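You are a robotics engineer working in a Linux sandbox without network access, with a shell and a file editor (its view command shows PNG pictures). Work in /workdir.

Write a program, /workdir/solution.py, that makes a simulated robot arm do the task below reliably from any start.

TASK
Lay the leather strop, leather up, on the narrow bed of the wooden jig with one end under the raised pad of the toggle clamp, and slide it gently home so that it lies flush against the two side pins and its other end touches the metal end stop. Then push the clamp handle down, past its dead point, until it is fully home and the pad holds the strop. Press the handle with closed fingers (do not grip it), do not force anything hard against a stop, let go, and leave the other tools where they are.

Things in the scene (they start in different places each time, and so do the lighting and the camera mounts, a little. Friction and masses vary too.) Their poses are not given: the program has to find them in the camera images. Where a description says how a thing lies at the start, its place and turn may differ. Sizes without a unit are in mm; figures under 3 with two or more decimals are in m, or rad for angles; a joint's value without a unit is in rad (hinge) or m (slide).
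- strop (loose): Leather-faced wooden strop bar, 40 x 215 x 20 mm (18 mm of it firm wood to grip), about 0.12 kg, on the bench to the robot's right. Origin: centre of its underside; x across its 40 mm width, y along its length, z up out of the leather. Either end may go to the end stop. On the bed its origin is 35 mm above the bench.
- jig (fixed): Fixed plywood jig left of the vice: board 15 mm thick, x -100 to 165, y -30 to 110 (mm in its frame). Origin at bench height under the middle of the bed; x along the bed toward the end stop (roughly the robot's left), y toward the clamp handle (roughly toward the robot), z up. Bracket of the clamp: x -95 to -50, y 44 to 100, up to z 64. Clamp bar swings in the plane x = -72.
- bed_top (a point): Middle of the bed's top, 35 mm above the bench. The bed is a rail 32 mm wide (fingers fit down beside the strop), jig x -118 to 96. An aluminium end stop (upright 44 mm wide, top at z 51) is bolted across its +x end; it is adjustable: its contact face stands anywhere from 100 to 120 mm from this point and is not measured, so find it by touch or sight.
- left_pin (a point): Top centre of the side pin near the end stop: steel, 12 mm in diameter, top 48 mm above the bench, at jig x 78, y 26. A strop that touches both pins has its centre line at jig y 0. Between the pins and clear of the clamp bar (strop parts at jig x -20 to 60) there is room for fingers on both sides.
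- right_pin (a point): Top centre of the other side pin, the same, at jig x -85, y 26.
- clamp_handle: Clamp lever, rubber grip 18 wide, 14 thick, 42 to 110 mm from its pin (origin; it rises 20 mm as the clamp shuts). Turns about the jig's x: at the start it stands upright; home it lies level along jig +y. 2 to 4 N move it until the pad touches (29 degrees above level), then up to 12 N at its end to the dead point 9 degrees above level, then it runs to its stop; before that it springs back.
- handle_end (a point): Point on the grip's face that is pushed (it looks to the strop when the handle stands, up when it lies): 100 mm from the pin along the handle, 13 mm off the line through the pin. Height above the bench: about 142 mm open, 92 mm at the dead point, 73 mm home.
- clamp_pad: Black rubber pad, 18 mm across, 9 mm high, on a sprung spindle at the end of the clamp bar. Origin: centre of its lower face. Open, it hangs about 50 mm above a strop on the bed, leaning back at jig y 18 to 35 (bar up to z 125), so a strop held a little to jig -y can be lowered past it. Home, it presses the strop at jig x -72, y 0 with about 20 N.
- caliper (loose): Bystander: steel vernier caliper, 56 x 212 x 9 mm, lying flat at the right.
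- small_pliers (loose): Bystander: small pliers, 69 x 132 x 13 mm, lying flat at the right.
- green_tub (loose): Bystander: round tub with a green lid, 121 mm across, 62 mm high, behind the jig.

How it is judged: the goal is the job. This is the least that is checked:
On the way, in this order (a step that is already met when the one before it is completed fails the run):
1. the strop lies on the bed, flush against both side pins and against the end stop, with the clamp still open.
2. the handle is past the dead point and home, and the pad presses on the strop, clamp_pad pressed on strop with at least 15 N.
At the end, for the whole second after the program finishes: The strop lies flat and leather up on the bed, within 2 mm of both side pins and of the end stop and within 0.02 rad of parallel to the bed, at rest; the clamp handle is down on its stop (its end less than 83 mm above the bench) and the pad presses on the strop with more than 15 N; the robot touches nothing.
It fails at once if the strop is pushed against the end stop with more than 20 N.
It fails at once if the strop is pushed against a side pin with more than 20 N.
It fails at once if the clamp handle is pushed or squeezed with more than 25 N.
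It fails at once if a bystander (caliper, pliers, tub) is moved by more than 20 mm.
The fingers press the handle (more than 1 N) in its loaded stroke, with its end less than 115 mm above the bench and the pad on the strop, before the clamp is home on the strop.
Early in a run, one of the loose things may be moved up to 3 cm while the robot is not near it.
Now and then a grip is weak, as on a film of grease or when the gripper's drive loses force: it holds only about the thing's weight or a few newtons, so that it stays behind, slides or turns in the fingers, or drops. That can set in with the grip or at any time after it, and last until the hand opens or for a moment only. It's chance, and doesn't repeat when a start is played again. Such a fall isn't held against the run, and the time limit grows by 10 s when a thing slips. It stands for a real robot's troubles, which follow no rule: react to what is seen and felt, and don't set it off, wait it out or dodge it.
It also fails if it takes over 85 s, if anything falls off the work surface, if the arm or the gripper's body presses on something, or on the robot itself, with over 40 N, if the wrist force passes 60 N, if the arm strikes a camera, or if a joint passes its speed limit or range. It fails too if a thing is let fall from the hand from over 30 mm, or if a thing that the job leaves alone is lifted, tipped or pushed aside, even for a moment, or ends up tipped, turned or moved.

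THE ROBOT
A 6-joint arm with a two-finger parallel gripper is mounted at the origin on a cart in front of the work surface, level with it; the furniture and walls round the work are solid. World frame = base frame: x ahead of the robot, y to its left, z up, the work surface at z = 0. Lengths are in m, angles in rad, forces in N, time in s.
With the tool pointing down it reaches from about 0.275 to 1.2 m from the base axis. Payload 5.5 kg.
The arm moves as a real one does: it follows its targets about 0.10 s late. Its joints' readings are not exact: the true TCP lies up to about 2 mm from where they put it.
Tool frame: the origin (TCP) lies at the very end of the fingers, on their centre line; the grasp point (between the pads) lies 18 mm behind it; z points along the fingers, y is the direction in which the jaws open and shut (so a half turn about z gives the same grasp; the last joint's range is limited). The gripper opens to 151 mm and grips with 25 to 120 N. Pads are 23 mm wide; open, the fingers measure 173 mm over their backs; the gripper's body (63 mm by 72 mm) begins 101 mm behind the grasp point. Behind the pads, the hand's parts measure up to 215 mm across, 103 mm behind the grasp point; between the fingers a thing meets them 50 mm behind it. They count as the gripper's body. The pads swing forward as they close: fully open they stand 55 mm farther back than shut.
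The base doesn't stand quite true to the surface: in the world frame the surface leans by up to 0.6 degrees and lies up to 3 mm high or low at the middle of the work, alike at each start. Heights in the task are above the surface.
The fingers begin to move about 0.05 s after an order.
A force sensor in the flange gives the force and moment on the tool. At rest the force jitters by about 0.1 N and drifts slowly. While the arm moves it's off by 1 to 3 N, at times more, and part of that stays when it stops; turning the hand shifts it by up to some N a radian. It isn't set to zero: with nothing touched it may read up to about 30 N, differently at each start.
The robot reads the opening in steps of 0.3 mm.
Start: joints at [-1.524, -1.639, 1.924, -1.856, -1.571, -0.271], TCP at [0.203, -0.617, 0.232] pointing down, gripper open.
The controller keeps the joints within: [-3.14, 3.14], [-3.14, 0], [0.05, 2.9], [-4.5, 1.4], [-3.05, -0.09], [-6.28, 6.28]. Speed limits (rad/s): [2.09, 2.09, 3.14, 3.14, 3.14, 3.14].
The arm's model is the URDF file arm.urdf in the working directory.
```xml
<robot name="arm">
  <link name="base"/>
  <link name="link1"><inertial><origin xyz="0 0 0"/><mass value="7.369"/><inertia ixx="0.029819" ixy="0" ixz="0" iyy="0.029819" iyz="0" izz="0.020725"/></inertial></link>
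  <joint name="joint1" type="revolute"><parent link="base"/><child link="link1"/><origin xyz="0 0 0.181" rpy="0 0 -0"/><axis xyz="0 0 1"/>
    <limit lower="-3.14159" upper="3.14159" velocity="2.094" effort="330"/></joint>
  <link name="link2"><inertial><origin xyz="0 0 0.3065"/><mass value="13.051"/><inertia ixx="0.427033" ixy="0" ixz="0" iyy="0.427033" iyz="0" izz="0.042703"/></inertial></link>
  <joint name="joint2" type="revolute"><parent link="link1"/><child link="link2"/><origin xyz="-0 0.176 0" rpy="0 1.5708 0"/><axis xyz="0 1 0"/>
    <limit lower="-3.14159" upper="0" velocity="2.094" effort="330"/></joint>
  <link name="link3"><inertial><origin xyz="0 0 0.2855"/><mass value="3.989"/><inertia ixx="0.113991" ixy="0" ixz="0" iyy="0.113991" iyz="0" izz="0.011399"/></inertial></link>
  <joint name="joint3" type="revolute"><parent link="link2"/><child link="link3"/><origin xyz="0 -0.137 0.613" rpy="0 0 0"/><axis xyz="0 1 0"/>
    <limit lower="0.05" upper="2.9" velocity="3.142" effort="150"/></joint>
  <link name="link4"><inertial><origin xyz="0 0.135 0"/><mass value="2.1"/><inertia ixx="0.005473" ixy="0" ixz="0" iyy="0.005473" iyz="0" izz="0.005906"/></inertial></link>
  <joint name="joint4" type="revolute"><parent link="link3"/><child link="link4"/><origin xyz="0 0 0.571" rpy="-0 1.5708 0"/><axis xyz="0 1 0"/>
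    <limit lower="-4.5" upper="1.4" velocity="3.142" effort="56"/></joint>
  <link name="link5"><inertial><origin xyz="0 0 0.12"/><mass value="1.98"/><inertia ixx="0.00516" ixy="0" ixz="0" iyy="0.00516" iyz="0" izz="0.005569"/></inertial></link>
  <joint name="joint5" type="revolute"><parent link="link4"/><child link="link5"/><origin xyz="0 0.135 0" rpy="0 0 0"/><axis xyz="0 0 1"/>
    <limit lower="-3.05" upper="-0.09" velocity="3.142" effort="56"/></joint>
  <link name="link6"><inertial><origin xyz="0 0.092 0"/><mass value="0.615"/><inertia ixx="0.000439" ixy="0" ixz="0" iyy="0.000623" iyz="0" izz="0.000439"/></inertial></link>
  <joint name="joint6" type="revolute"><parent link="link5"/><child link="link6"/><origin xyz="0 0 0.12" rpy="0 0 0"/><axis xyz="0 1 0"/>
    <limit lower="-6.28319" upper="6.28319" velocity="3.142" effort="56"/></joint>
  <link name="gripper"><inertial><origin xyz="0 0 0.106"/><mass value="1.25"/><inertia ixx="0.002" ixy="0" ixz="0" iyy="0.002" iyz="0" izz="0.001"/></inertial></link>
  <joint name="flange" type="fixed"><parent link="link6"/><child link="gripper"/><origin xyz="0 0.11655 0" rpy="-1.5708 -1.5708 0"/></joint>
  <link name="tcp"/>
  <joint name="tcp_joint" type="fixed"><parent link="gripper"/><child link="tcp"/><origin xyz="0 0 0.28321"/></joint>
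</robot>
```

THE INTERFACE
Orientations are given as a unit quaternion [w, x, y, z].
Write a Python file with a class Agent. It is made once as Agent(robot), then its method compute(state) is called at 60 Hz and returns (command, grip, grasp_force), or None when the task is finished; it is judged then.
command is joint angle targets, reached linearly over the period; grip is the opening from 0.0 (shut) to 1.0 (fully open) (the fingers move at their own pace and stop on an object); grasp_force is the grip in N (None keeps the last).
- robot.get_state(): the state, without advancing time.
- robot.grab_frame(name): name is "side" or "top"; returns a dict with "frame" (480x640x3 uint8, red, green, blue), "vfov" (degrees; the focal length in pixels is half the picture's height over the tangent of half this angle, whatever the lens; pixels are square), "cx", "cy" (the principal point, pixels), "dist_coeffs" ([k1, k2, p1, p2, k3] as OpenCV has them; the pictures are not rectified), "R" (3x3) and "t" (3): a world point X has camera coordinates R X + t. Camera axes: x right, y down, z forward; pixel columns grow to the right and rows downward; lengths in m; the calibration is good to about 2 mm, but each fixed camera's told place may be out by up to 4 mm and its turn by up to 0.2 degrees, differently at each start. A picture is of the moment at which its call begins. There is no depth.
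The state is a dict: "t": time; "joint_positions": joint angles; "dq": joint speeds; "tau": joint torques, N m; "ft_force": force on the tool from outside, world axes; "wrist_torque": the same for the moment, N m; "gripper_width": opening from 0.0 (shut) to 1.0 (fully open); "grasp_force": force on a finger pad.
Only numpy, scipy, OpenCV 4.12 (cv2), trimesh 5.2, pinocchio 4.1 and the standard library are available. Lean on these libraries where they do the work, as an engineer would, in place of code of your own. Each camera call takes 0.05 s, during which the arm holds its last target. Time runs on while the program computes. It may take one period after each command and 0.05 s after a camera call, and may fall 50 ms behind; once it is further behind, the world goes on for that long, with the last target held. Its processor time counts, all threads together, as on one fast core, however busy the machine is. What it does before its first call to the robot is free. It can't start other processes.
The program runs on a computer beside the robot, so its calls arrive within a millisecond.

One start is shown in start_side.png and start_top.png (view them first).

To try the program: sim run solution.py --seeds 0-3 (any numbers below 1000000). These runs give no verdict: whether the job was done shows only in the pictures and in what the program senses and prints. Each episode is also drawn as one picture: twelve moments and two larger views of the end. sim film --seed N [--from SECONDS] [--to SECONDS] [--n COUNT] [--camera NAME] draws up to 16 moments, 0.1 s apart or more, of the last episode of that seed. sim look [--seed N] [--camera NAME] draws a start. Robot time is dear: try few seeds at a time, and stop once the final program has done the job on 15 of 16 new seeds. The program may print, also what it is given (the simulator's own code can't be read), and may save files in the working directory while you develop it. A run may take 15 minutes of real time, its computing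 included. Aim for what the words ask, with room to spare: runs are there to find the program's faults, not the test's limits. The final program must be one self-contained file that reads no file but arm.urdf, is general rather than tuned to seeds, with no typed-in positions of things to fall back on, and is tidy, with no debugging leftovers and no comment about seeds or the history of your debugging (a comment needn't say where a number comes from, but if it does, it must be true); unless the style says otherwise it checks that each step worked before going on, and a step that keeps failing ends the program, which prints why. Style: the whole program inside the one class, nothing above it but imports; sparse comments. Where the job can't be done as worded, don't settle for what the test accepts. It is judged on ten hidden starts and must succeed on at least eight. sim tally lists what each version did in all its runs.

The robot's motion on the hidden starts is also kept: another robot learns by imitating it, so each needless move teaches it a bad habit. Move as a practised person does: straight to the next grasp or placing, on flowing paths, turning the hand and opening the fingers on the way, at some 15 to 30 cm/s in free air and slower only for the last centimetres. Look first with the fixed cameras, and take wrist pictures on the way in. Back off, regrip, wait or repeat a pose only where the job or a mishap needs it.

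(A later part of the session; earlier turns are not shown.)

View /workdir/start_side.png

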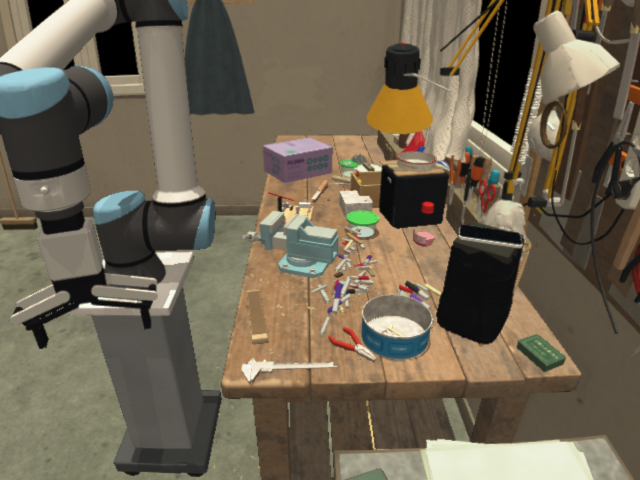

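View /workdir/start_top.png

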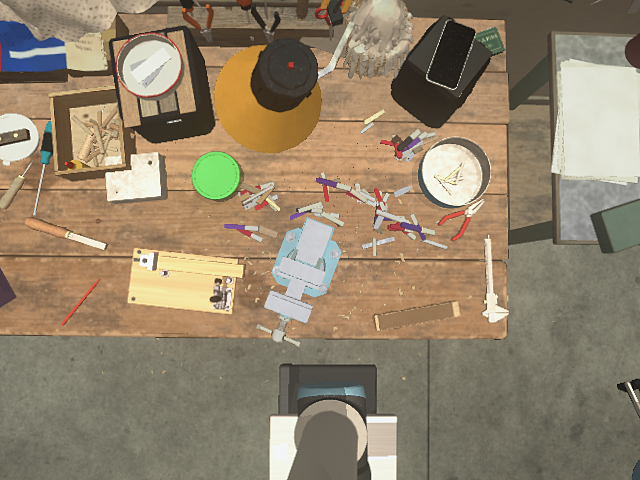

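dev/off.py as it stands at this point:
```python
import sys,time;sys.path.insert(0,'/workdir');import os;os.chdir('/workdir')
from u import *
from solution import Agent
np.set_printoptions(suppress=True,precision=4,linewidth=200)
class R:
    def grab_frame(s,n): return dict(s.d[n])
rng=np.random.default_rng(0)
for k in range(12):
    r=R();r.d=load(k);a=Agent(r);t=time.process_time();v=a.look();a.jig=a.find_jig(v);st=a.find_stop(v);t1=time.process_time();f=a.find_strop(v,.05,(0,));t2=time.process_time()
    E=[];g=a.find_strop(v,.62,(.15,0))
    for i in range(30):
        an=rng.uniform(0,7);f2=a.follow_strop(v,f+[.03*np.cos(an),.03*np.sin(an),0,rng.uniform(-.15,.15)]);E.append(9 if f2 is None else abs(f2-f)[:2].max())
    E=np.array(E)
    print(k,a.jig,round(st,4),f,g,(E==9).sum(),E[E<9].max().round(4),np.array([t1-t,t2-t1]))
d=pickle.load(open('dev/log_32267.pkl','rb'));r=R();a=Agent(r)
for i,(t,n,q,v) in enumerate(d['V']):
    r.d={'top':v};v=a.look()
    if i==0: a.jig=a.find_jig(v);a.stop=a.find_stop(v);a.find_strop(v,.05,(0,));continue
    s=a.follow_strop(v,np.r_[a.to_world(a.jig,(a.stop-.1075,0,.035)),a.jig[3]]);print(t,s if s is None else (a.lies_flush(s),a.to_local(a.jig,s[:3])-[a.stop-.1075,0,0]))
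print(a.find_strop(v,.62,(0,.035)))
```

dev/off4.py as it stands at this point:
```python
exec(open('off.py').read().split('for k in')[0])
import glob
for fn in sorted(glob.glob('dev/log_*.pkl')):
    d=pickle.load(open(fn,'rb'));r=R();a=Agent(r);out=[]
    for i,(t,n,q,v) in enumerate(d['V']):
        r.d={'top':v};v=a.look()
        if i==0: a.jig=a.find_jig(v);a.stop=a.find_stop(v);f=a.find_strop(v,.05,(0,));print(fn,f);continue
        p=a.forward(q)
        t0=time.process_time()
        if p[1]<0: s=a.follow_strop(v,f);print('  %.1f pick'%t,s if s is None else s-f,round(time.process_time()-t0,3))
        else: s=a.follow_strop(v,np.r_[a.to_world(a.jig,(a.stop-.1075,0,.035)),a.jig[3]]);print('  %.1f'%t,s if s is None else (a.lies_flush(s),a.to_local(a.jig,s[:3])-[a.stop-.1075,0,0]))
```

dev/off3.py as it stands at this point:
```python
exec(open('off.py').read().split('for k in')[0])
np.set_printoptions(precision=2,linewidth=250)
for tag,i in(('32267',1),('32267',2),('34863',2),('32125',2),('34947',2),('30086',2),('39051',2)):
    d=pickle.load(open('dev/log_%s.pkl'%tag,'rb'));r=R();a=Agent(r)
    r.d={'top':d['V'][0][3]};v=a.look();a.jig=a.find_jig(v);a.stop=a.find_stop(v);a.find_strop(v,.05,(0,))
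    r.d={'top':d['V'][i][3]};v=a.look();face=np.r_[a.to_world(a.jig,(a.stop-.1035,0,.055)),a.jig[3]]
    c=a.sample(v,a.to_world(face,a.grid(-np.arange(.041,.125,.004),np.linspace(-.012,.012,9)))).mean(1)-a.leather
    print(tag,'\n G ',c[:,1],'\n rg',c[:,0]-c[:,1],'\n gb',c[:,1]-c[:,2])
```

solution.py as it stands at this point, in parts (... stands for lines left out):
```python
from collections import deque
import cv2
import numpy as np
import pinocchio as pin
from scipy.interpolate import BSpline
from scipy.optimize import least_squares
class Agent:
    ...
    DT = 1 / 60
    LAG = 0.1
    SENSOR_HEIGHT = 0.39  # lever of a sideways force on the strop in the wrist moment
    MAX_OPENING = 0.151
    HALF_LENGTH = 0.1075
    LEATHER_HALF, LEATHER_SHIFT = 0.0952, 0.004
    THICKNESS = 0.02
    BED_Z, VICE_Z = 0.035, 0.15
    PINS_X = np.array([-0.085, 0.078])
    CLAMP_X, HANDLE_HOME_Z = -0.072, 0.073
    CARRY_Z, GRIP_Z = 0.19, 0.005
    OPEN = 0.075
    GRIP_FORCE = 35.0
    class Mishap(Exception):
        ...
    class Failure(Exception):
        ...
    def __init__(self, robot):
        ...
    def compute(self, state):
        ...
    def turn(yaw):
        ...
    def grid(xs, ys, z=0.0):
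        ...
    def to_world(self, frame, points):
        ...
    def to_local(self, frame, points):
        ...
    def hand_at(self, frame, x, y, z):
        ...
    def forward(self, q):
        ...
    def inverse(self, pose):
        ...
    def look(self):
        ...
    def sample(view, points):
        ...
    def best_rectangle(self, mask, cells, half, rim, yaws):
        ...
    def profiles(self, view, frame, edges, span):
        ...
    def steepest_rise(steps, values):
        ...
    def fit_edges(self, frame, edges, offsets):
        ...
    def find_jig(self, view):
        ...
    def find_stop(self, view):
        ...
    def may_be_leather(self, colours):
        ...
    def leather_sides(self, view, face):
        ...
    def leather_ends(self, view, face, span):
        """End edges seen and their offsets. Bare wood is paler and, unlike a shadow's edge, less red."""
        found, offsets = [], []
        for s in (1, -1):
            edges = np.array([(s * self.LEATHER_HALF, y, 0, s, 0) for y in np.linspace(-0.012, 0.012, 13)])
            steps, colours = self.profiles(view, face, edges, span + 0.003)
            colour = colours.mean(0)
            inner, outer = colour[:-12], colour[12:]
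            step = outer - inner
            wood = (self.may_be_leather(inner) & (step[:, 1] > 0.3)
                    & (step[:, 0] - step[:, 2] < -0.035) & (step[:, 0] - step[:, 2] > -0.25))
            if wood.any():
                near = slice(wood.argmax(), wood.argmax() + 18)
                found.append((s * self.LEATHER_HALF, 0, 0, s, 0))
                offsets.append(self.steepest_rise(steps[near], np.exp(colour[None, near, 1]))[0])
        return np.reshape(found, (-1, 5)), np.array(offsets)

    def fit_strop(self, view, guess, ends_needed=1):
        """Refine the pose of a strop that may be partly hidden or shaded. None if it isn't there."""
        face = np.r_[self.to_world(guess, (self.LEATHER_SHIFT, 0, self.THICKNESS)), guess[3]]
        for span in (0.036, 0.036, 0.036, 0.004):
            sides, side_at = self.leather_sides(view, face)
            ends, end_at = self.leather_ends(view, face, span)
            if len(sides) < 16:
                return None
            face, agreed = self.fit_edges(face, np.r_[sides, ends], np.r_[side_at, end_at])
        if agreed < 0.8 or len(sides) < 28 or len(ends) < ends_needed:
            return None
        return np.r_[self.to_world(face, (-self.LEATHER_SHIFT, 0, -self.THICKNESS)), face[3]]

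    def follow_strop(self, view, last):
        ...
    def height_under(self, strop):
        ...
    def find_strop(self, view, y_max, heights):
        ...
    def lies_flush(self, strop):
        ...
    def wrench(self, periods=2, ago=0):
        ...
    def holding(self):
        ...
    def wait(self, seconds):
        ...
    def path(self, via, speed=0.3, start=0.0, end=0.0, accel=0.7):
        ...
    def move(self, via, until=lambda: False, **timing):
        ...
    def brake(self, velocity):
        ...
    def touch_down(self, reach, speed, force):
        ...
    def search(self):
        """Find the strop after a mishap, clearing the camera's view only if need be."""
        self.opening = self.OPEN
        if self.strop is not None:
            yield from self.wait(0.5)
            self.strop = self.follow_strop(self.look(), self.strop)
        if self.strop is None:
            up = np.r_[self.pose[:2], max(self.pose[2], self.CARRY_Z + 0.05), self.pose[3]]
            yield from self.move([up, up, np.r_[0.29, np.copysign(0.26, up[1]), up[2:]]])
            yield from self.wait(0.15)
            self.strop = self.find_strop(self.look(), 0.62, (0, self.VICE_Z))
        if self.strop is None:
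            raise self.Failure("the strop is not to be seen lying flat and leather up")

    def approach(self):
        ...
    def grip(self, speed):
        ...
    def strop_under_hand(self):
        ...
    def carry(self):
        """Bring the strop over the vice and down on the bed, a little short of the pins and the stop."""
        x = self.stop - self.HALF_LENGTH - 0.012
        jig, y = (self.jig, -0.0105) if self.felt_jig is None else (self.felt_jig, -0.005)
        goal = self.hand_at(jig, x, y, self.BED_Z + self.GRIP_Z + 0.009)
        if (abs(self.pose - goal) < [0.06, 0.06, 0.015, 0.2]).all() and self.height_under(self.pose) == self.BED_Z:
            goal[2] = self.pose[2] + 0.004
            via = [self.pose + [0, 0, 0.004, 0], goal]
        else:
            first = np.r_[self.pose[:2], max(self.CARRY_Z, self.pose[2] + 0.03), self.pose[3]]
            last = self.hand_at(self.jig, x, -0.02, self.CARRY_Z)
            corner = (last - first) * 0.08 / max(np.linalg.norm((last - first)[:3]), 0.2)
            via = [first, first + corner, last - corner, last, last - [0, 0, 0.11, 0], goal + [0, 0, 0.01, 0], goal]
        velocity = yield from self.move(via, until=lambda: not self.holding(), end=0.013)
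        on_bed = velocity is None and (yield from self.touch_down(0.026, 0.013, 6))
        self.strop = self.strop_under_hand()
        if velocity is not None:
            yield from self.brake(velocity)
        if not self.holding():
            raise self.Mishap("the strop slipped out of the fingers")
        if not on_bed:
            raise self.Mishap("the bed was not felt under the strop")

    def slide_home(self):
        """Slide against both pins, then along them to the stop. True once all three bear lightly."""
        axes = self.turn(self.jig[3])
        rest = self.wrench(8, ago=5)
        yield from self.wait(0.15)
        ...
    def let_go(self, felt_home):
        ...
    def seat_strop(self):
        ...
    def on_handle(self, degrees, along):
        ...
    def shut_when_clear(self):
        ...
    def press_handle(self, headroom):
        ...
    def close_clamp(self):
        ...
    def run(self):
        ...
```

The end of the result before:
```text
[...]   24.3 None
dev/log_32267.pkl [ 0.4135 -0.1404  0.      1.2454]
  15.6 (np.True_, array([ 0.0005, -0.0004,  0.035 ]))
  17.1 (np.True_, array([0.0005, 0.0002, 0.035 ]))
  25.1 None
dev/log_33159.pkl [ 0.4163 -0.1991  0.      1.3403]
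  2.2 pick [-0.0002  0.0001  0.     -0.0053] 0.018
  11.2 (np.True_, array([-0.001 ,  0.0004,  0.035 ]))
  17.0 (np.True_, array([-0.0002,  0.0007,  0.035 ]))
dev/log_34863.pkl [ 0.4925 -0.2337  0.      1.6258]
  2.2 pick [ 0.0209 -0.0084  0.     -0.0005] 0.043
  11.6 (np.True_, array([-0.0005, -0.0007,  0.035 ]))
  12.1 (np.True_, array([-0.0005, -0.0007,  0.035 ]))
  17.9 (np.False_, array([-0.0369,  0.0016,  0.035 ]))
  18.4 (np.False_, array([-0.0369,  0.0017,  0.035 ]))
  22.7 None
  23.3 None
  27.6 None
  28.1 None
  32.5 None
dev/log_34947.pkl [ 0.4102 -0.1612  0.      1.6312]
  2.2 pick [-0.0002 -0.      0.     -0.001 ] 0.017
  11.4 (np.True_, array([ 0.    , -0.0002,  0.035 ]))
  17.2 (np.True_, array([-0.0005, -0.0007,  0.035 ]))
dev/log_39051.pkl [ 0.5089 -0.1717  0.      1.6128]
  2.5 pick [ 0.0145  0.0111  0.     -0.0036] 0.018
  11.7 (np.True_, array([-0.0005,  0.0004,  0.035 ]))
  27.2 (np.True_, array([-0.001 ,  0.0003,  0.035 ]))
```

```bash
cd /workdir/dev; cat > off3.py <<'E'
exec(open('off.py').read().split('for k in')[0])
np.set_printoptions(precision=2,linewidth=250)
for tag,i in(('32267',3),('30086',3),('34947',3)):
    d=pickle.load(open('dev/log_%s.pkl'%tag,'rb'));r=R();a=Agent(r)
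    r.d={'top':d['V'][0][3]};v=a.look();a.jig=a.find_jig(v);a.stop=a.find_stop(v);a.find_strop(v,.05,(0,))
    r.d={'top':d['V'][i][3]};v=a.look();face=np.r_[a.to_world(a.jig,(a.stop-.1035,0,.055)),a.jig[3]]
    c=a.sample(v,a.to_world(face,a.grid(np.arange(.086,.11,.001),np.linspace(-.012,.012,9)))).mean(1)-a.leather
    print(tag,'\n G ',c[:,1],'\n rb',c[:,0]-c[:,2],a.leather_ends(v,face,.036),a.leather_ends(v,face,.004),len(a.leather_sides(v,face)[0]))
E
python3 off3.py
```

```text
32267 
 G  [ 0.04  0.04  0.04  0.02  0.01 -0.    0.04  0.1   0.24  0.43  0.58  0.59  0.6   0.53  0.42  0.38  0.58  0.79  0.85  0.85  0.85  0.85  0.85  0.85  0.85] 
 rb [ 0.    0.    0.    0.    0.01  0.01  0.   -0.01 -0.03 -0.05 -0.07 -0.07 -0.06 -0.04 -0.01 -0.05 -0.22 -0.4  -0.44 -0.44 -0.44 -0.44 -0.43 -0.43 -0.43] (array([[ 0.1,  0. ,  0. ,  1. ,  0. ],
       [-0.1,  0. ,  0. , -1. ,  0. ]]), array([-0.  , -0.02])) (array([[ 0.1,  0. ,  0. ,  1. ,  0. ],
       [-0.1,  0. ,  0. , -1. ,  0. ]]), array([-0.,  0.])) 96
30086 
 G  [ 0.04  0.04  0.03  0.03  0.02  0.   -0.01 -0.    0.06  0.21  0.39  0.52  0.57  0.58  0.54  0.41  0.33  0.43  0.63  0.75  0.77  0.77  0.77  0.76  0.76] 
 rb [-0.   -0.   -0.    0.    0.    0.01  0.01  0.01 -0.   -0.03 -0.05 -0.07 -0.07 -0.06 -0.04 -0.04 -0.08 -0.22 -0.37 -0.43 -0.44 -0.43 -0.43 -0.43 -0.43] (array([[ 0.1,  0. ,  0. ,  1. ,  0. ],
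       [-0.1,  0. ,  0. , -1. ,  0. ]]), array([ 0.  , -0.02])) (array([[0.1, 0. , 0. , 1. , 0. ]]), array([0.])) 103
34947 
 G  [ 0.02  0.02  0.01  0.   -0.02 -0.03  0.02  0.15  0.32  0.47  0.58  0.61  0.61  0.52  0.36  0.27  0.42  0.65  0.76  0.76  0.75  0.75  0.74  0.74  0.74] 
 rb [-0.01 -0.01 -0.01 -0.    0.    0.01 -0.   -0.02 -0.05 -0.09 -0.11 -0.12 -0.1  -0.07 -0.08 -0.16 -0.32 -0.46 -0.53 -0.54 -0.54 -0.54 -0.53 -0.53 -0.53] (array([[ 0.1,  0. ,  0. ,  1. ,  0. ],
       [-0.1,  0. ,  0. , -1. ,  0. ]]), array([-0.,  0.])) (array([[ 0.1,  0. ,  0. ,  1. ,  0. ],
       [-0.1,  0. ,  0. , -1. ,  0. ]]), array([-0.,  0.])) 100
```

```bash
cd /workdir; python3 - <<'E'
s=open('solution.py').read()
def rep(a,b):
    global s
    assert s.count(a)==1,a
    s=s.replace(a,b)
rep("""> -0.25))
            if wood.any():""","""> -0.2))
            wood = np.convolve(wood, np.ones(5), "valid") == 5
            if wood.any():""")
rep("""        return np.reshape(found, (-1, 5)), np.array(offsets)
""","""        keep = np.argsort(np.abs(offsets))[:2 if abs(sum(offsets)) < 0.008 else 1]
        return np.reshape(found, (-1, 5))[keep], np.array(offsets)[keep]
""")
rep("(0.036, 0.036, 0.036, 0.004)","(0.036, 0.036, 0.036, 0.005)")
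open('solution.py','w').write(s)
E
cd dev; python3 off.py | cut -c1-130; python3 off4.py
```

```text
0 [0.4965 0.3227 0.     1.621 ] 0.114 [ 0.4135 -0.1404  0.      1.2454] [ 0.4135 -0.1404  0.      1.2454] 0 0.0002 [0.1663 0.2308]
1 [0.551  0.3905 0.     1.4884] 0.1025 [ 0.5089 -0.1717  0.      1.6128] [ 0.5089 -0.1717  0.      1.6128] 0 0.0002 [0.1552 0.1968
2 [0.4654 0.3486 0.     1.5935] 0.104 [ 0.4925 -0.2337  0.      1.6258] [ 0.4925 -0.2337  0.      1.6258] 0 0.0002 [0.1337 0.2011]
3 [0.4887 0.3316 0.     1.6073] 0.118 [ 0.4163 -0.1991  0.      1.3403] [ 0.4163 -0.1991  0.      1.3403] 0 0.0003 [0.1916 0.2309]
4 [0.5483 0.3212 0.     1.4408] 0.113 [ 0.4508 -0.2355  0.      1.8775] [ 0.4508 -0.2355  0.      1.8775] 0 0.0004 [0.1285 0.2055]
5 [0.5298 0.3495 0.     1.5037] 0.1025 [ 0.4102 -0.1612  0.      1.6312] [ 0.4102 -0.1612  0.      1.6312] 0 0.0002 [0.1462 0.2347
6 [0.5267 0.3009 0.     1.5333] 0.12 [ 0.4947 -0.2312  0.      1.1327] [ 0.4947 -0.2312  0.      1.1327] 0 0.0003 [0.1558 0.2925]
7 [0.5386 0.3361 0.     1.4893] 0.1075 [ 0.4383 -0.2071  0.      0.9297] [ 0.4383 -0.2071  0.      0.9297] 0 0.0003 [0.1327 0.1958
8 [0.5493 0.3979 0.     1.6539] 0.1185 [ 0.4492 -0.2038  0.      1.3826] [ 0.4492 -0.2038  0.      1.3826] 0 0.0002 [0.1337 0.1935
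9 [0.509  0.3153 0.     1.6606] 0.118 [ 0.4237 -0.239   0.      1.3809] [ 0.4237 -0.239   0.      1.3809] 0 0.0003 [0.1973 0.21  ]
10 [0.4942 0.3476 0.     1.4264] 0.1045 [ 0.4449 -0.2186  0.      1.0425] [ 0.4449 -0.2186  0.      1.0425] 0 0.0004 [0.1475 0.203
11 [0.5283 0.3766 0.     1.6208] 0.118 [ 0.489  -0.235   0.      1.8375] [ 0.489  -0.235   0.      1.8375] 0 0.0002 [0.143  0.2093
15.6333 (np.True_, array([ 0.0005, -0.0004,  0.035 ]))
17.1 (np.True_, array([0.0005, 0.0002, 0.035 ]))
25.0833 (np.True_, array([-0.0005,  0.    ,  0.035 ]))
[0.4962 0.3288 0.035  1.6161]
dev/log_30086.pkl [ 0.4947 -0.2312  0.      1.1327]
  2.2 pick [0.001  0.0001 0.     0.0147] 0.02
  11.5 (np.True_, array([ 0.0005, -0.0006,  0.035 ]))
  17.3 (np.True_, array([0.0005, 0.0003, 0.035 ]))
dev/log_32125.pkl [ 0.4508 -0.2355  0.      1.8775]
  2.0 pick [-0.    -0.     0.    -0.002] 0.02
  12.2 (np.True_, array([-0.    , -0.0005,  0.035 ]))
  12.7 (np.True_, array([-0.    , -0.0006,  0.035 ]))
  18.9 None
  19.5 None
  21.5 None
  24.3 None
dev/log_32267.pkl [ 0.4135 -0.1404  0.      1.2454]
  15.6 (np.True_, array([ 0.0005, -0.0004,  0.035 ]))
  17.1 (np.True_, array([0.0005, 0.0002, 0.035 ]))
  25.1 (np.True_, array([-0.0005,  0.    ,  0.035 ]))
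dev/log_33159.pkl [ 0.4163 -0.1991  0.      1.3403]
  2.2 pick [-0.0002  0.0001  0.     -0.0053] 0.021
  11.2 (np.True_, array([-0.001 ,  0.0004,  0.035 ]))
  17.0 (np.True_, array([-0.0005,  0.0007,  0.035 ]))
dev/log_34863.pkl [ 0.4925 -0.2337  0.      1.6258]
  2.2 pick [ 0.0209 -0.0084  0.     -0.0005] 0.033
  11.6 (np.True_, array([-0.0005, -0.0007,  0.035 ]))
  12.1 (np.True_, array([-0.0005, -0.0007,  0.035 ]))
  17.9 (np.False_, array([-0.037 ,  0.0016,  0.035 ]))
  18.4 (np.False_, array([-0.037 ,  0.0017,  0.035 ]))
  22.7 None
  23.3 None
  27.6 None
  28.1 None
  32.5 None
dev/log_34947.pkl [ 0.4102 -0.1612  0.      1.6312]
  2.2 pick [-0.0002 -0.      0.     -0.001 ] 0.018
  11.4 (np.True_, array([ 0.    , -0.0002,  0.035 ]))
  17.2 (np.True_, array([-0.0005, -0.0007,  0.035 ]))
dev/log_39051.pkl [ 0.5089 -0.1717  0.      1.6128]
  2.5 pick [ 0.0145  0.0111  0.     -0.0036] 0.022
  11.7 (np.True_, array([-0.0005,  0.0004,  0.035 ]))
  27.2 (np.True_, array([-0.001 ,  0.0003,  0.035 ]))
```

```bash
cd /workdir; cat > dev/inj.py <<'E'

_B = Agent
class Agent(_B):
    done = False; until = -1
    def let_go(s, f):
        if MODE == 'seat' and not s.done: s.done = True; f = False
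        yield from _B.let_go(s, f)
    def compute(s, st):
        out = _B.compute(s, st)
        if out is None: return out
        p = s.pose
        if not s.done and s.holding() and {'seat': False, 'stay': p[2] > .008, 'air': p[2] > .14, 'vice': p[1] > .07, 'jig': p[1] > .2 and p[2] < .09}[MODE]:
            s.done = True; s.until = st['t'] + .25
        return (out[0], .31, out[2]) if st['t'] < s.until else out
E
cat > dev/inj.sh <<'E'
cd /workdir; (cat solution.py dev/wrap.py; echo "MODE='$1'"; cat dev/inj.py) > inj_$1.py; sim run inj_$1.py --seeds $2; rm inj_$1.py
E
bash dev/inj.sh seat 4; bash dev/inj.sh stay 3; bash dev/inj.sh air 7;  bash dev/inj.sh vice 8
```

```text
seed 4: ran (25.27 s, 0.1 s of it while the program computed)
  peaks (forces smoothed over 0.04 s; joint_speed as a share of its limit): {'wrist_N': 11.86, 'joint_speed': 0.3}
  printed:
    3.8 s: the strop slipped out of the fingers
    slide peak 8.0 dur 2.7
    felt False [ 5.7 -4.2 -3.2] 0.0072
    13.5 s: the pins and the stop were not all felt
    slide peak 7.4 dur 2.2
    felt True [ 0.7 -4.2 -1.1] -0.0008
    seen gaps [ 0.7 -1.7  0.2]
    handle peak 11.4 load 11.6 home z 72.5
    seen gaps [ 0.1  0.3 -0.3]
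    The strop is seated and clamped.
    log 32125
seed 4 drawn, picture: /workdir/pics/film_21_4.png
1 run
seed 3: ran (20.2 s, 0.17 s of it while the program computed)
  peaks (forces smoothed over 0.04 s; joint_speed as a share of its limit): {'wrist_N': 13.15, 'joint_speed': 0.29}
  printed:
    moved [ 0.021 -0.008  0.     0.   ]
    4.0 s: the strop slipped out of the fingers
    slide peak 8.6 dur 2.5
    felt True [ 0.7 -1.3 -3. ] 0.0052
    seen gaps [-0.1 -1.2 -0.3]
    handle peak 11.7 load 11.6 home z 72.3
    seen gaps [-0.3 -0.7 -0.8]
    The strop is seated and clamped.
    log 34861
seed 3 drawn, picture: /workdir/pics/film_22_3.png
1 run
seed 7: ran (21.63 s, 0.12 s of it while the program computed)
  peaks (forces smoothed over 0.04 s; joint_speed as a share of its limit): {'wrist_N': 10.63, 'joint_speed': 0.34}
  printed:
    4.5 s: the strop slipped out of the fingers
    slide peak 8.3 dur 2.7
    felt True [ 2.7  0.7 -3. ] 0.0054
    seen gaps [-0.2  1.6 -0.3]
    handle peak 12.2 load 11.8 home z 71.8
    seen gaps [-0.1 -0.2 -0.3]
    The strop is seated and clamped.
    log 33612
seed 7 drawn, picture: /workdir/pics/film_23_7.png
1 run
seed 8: stopped at 6.91 s: the force at the wrist passed 60 N (6.91 s, 0.16 s of it while the program computed)
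  peaks (forces smoothed over 0.04 s; joint_speed as a share of its limit): {'wrist_N': 106.77, 'joint_speed': 0.3}
  printed:
    moved [ 0.016  0.004  0.    -0.003]
    5.8 s: the strop slipped out of the fingers
seed 8 drawn, picture: /workdir/pics/film_24_8.png
1 run
```

```bash
cd /workdir; sim film --seed 8 --from 5.4 --to 6.9 --n 9 --camera side; cd dev; python3 pl.py 32125 0 30
```

View /workdir/pics/film_24_8.png

View /tmp/p.png

```text
picture: /workdir/pics/part_0_8.png
```

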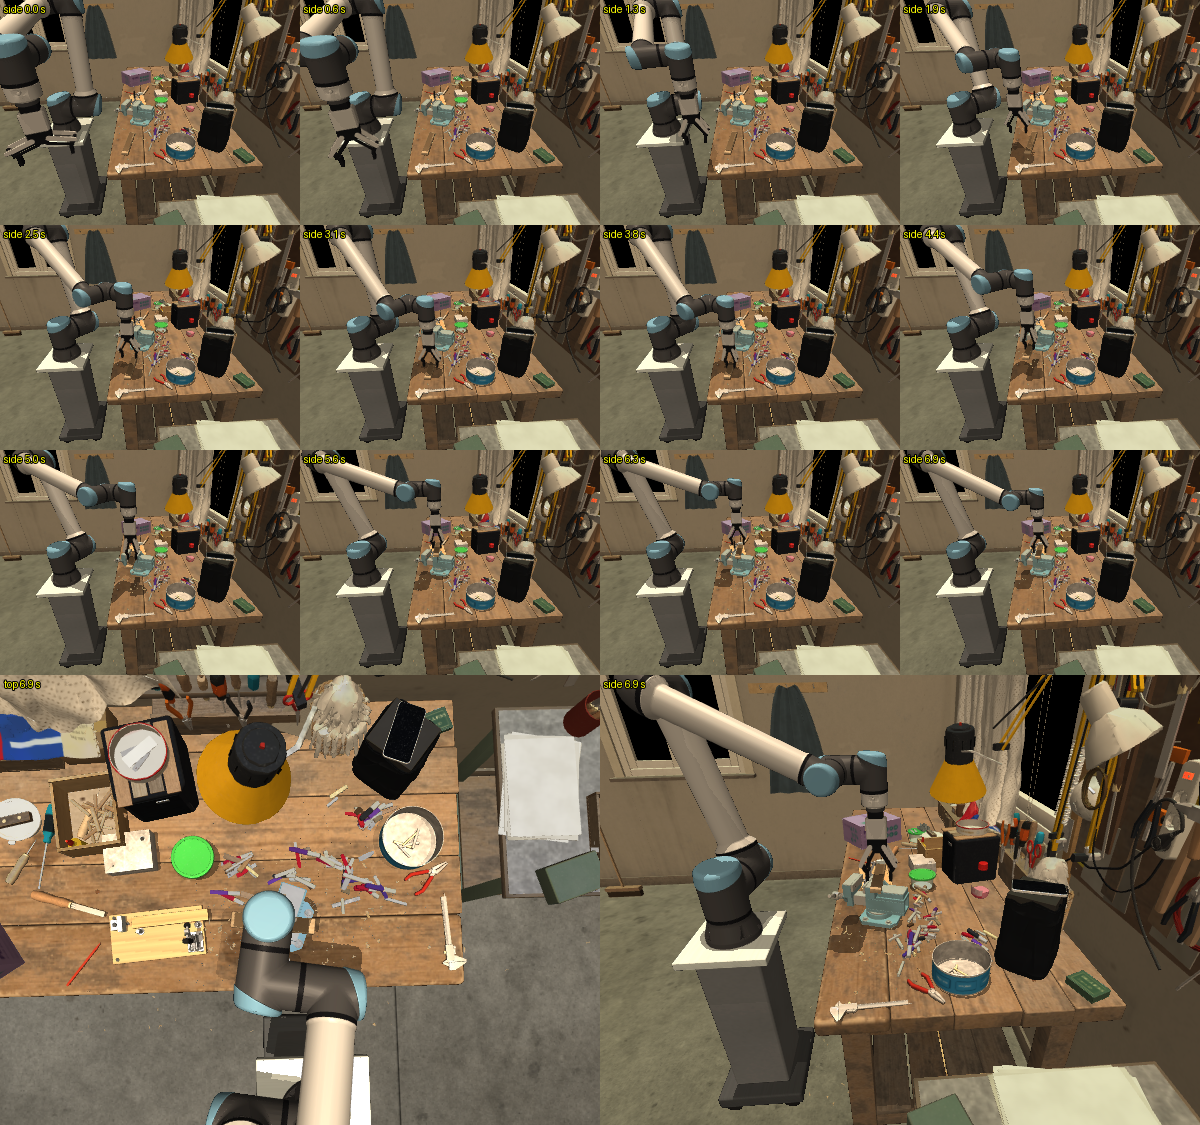

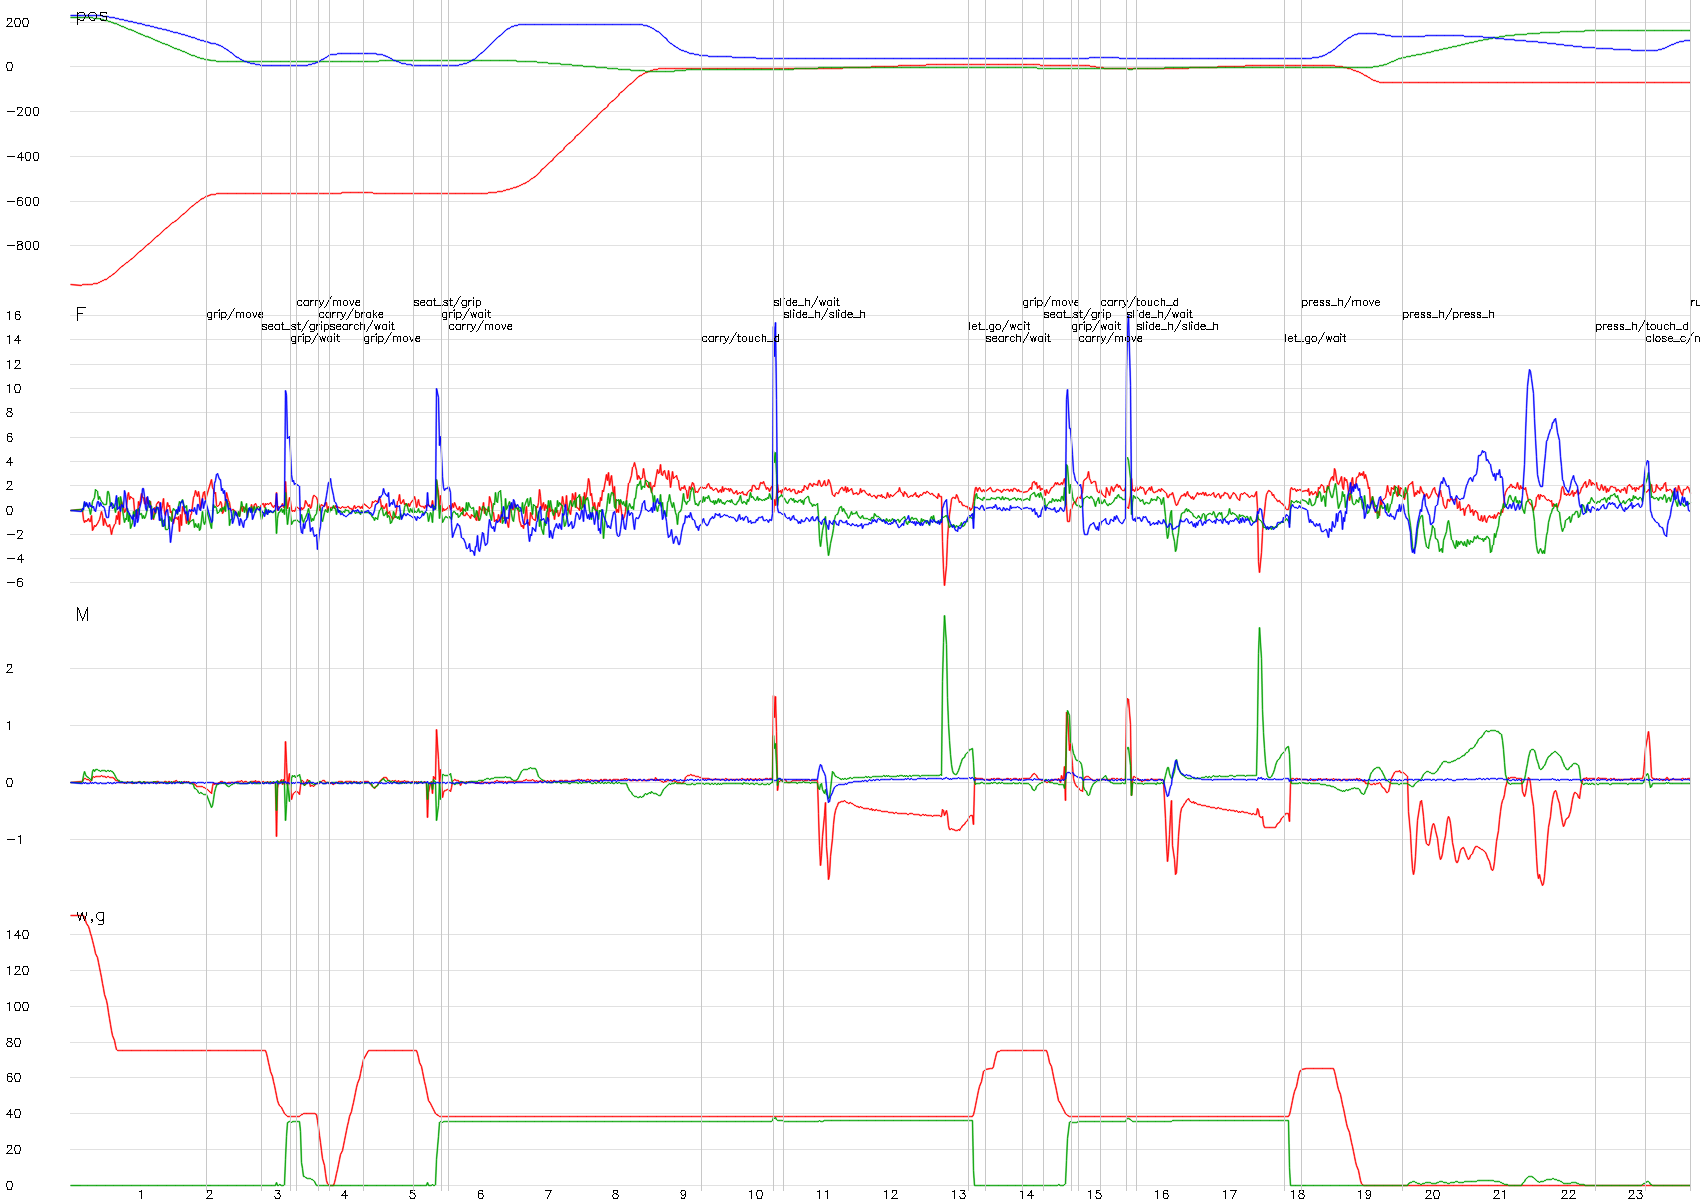

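```bash
cd /workdir; python3 - <<'E'
s=open('solution.py').read()
def rep(a,b):
    global s
    assert s.count(a)==1,a
    s=s.replace(a,b)
rep("""            yield from self.move([up, up, np.r_[0.29, np.copysign(0.26, up[1]), up[2:]]])
""","""            clear = np.r_[0.29, np.copysign(0.26, up[1]), up[2:]]
            yield from self.move([up, up + 0.2 * (clear - up), clear])
""")
rep("""        on_bed = velocity is None and (yield from self.touch_down(0.026, 0.013, 6))
        self.strop = self.strop_under_hand()
        if velocity is not None:
            yield from self.brake(velocity)
        if not self.holding():
            raise self.Mishap("the strop slipped out of the fingers")
        if not on_bed:
            raise self.Mishap("the bed was not felt under the strop")
""","""        if velocity is not None:
            # Unless it fell straight back or only a little way, it may lie at any height.
            near_rest = np.linalg.norm(self.pose[:2] - self.strop[:2]) < 0.02 or self.pose[2] < 0.07
            self.strop = np.r_[self.strop_under_hand()[:2], self.strop[2:]] if near_rest else None
            yield from self.brake(velocity)
            raise self.Mishap("the strop slipped out of the fingers")
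        on_bed = yield from self.touch_down(self.pose[2] - self.BED_Z + 0.01, 0.013, 6)
        self.strop = self.strop_under_hand()
        if not (on_bed and self.holding()):
            self.opening = self.OPEN
            raise self.Mishap("the strop slipped while being set down")
""")
rep("""            near_rest = np.linalg.norm(self.pose[:2] - self.strop[:2]) < 0.02 or self.pose[2] < 0.07
            self.strop = np.r_[self.strop_under_hand()[:2], self.strop[2:]] if near_rest else None
""","""            if np.linalg.norm(self.pose[:2] - self.strop[:2]) > 0.02:
                self.strop = self.strop_under_hand() if self.pose[2] < 0.07 else None
""")
open('solution.py','w').write(s)
E
bash dev/inj.sh vice 8; bash dev/inj.sh jig 9
```

```text
seed 8: ran (23.4 s, 0.62 s of it while the program computed)
  peaks (forces smoothed over 0.04 s; joint_speed as a share of its limit): {'wrist_N': 10.49, 'joint_speed': 0.3}
  printed:
    moved [ 0.016  0.004  0.    -0.004]
    5.8 s: the strop slipped out of the fingers
    slide peak 8.6 dur 2.2
    felt True [ 0.4 -2.5  2. ] 0.0041
    seen gaps [-2.6  2.5  0.3]
    handle peak 12.4 load 12.4 home z 71.6
    seen gaps [ 1.  -0.4 -0.1]
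    The strop is seated and clamped.
    log 39790
seed 8 drawn, picture: /workdir/pics/film_25_8.png
1 run
seed 9: ran (11.42 s, 0.5 s of it while the program computed)
  peaks (forces smoothed over 0.04 s; joint_speed as a share of its limit): {'wrist_N': 8.87, 'joint_speed': 0.29}
  printed:
    moved [0.019 0.008 0.    0.007]
    7.3 s: the strop slipped out of the fingers
    Giving up: the strop is not to be seen lying flat and leather up
    log 37660
seed 9 drawn, picture: /workdir/pics/film_26_9.png
1 run
```

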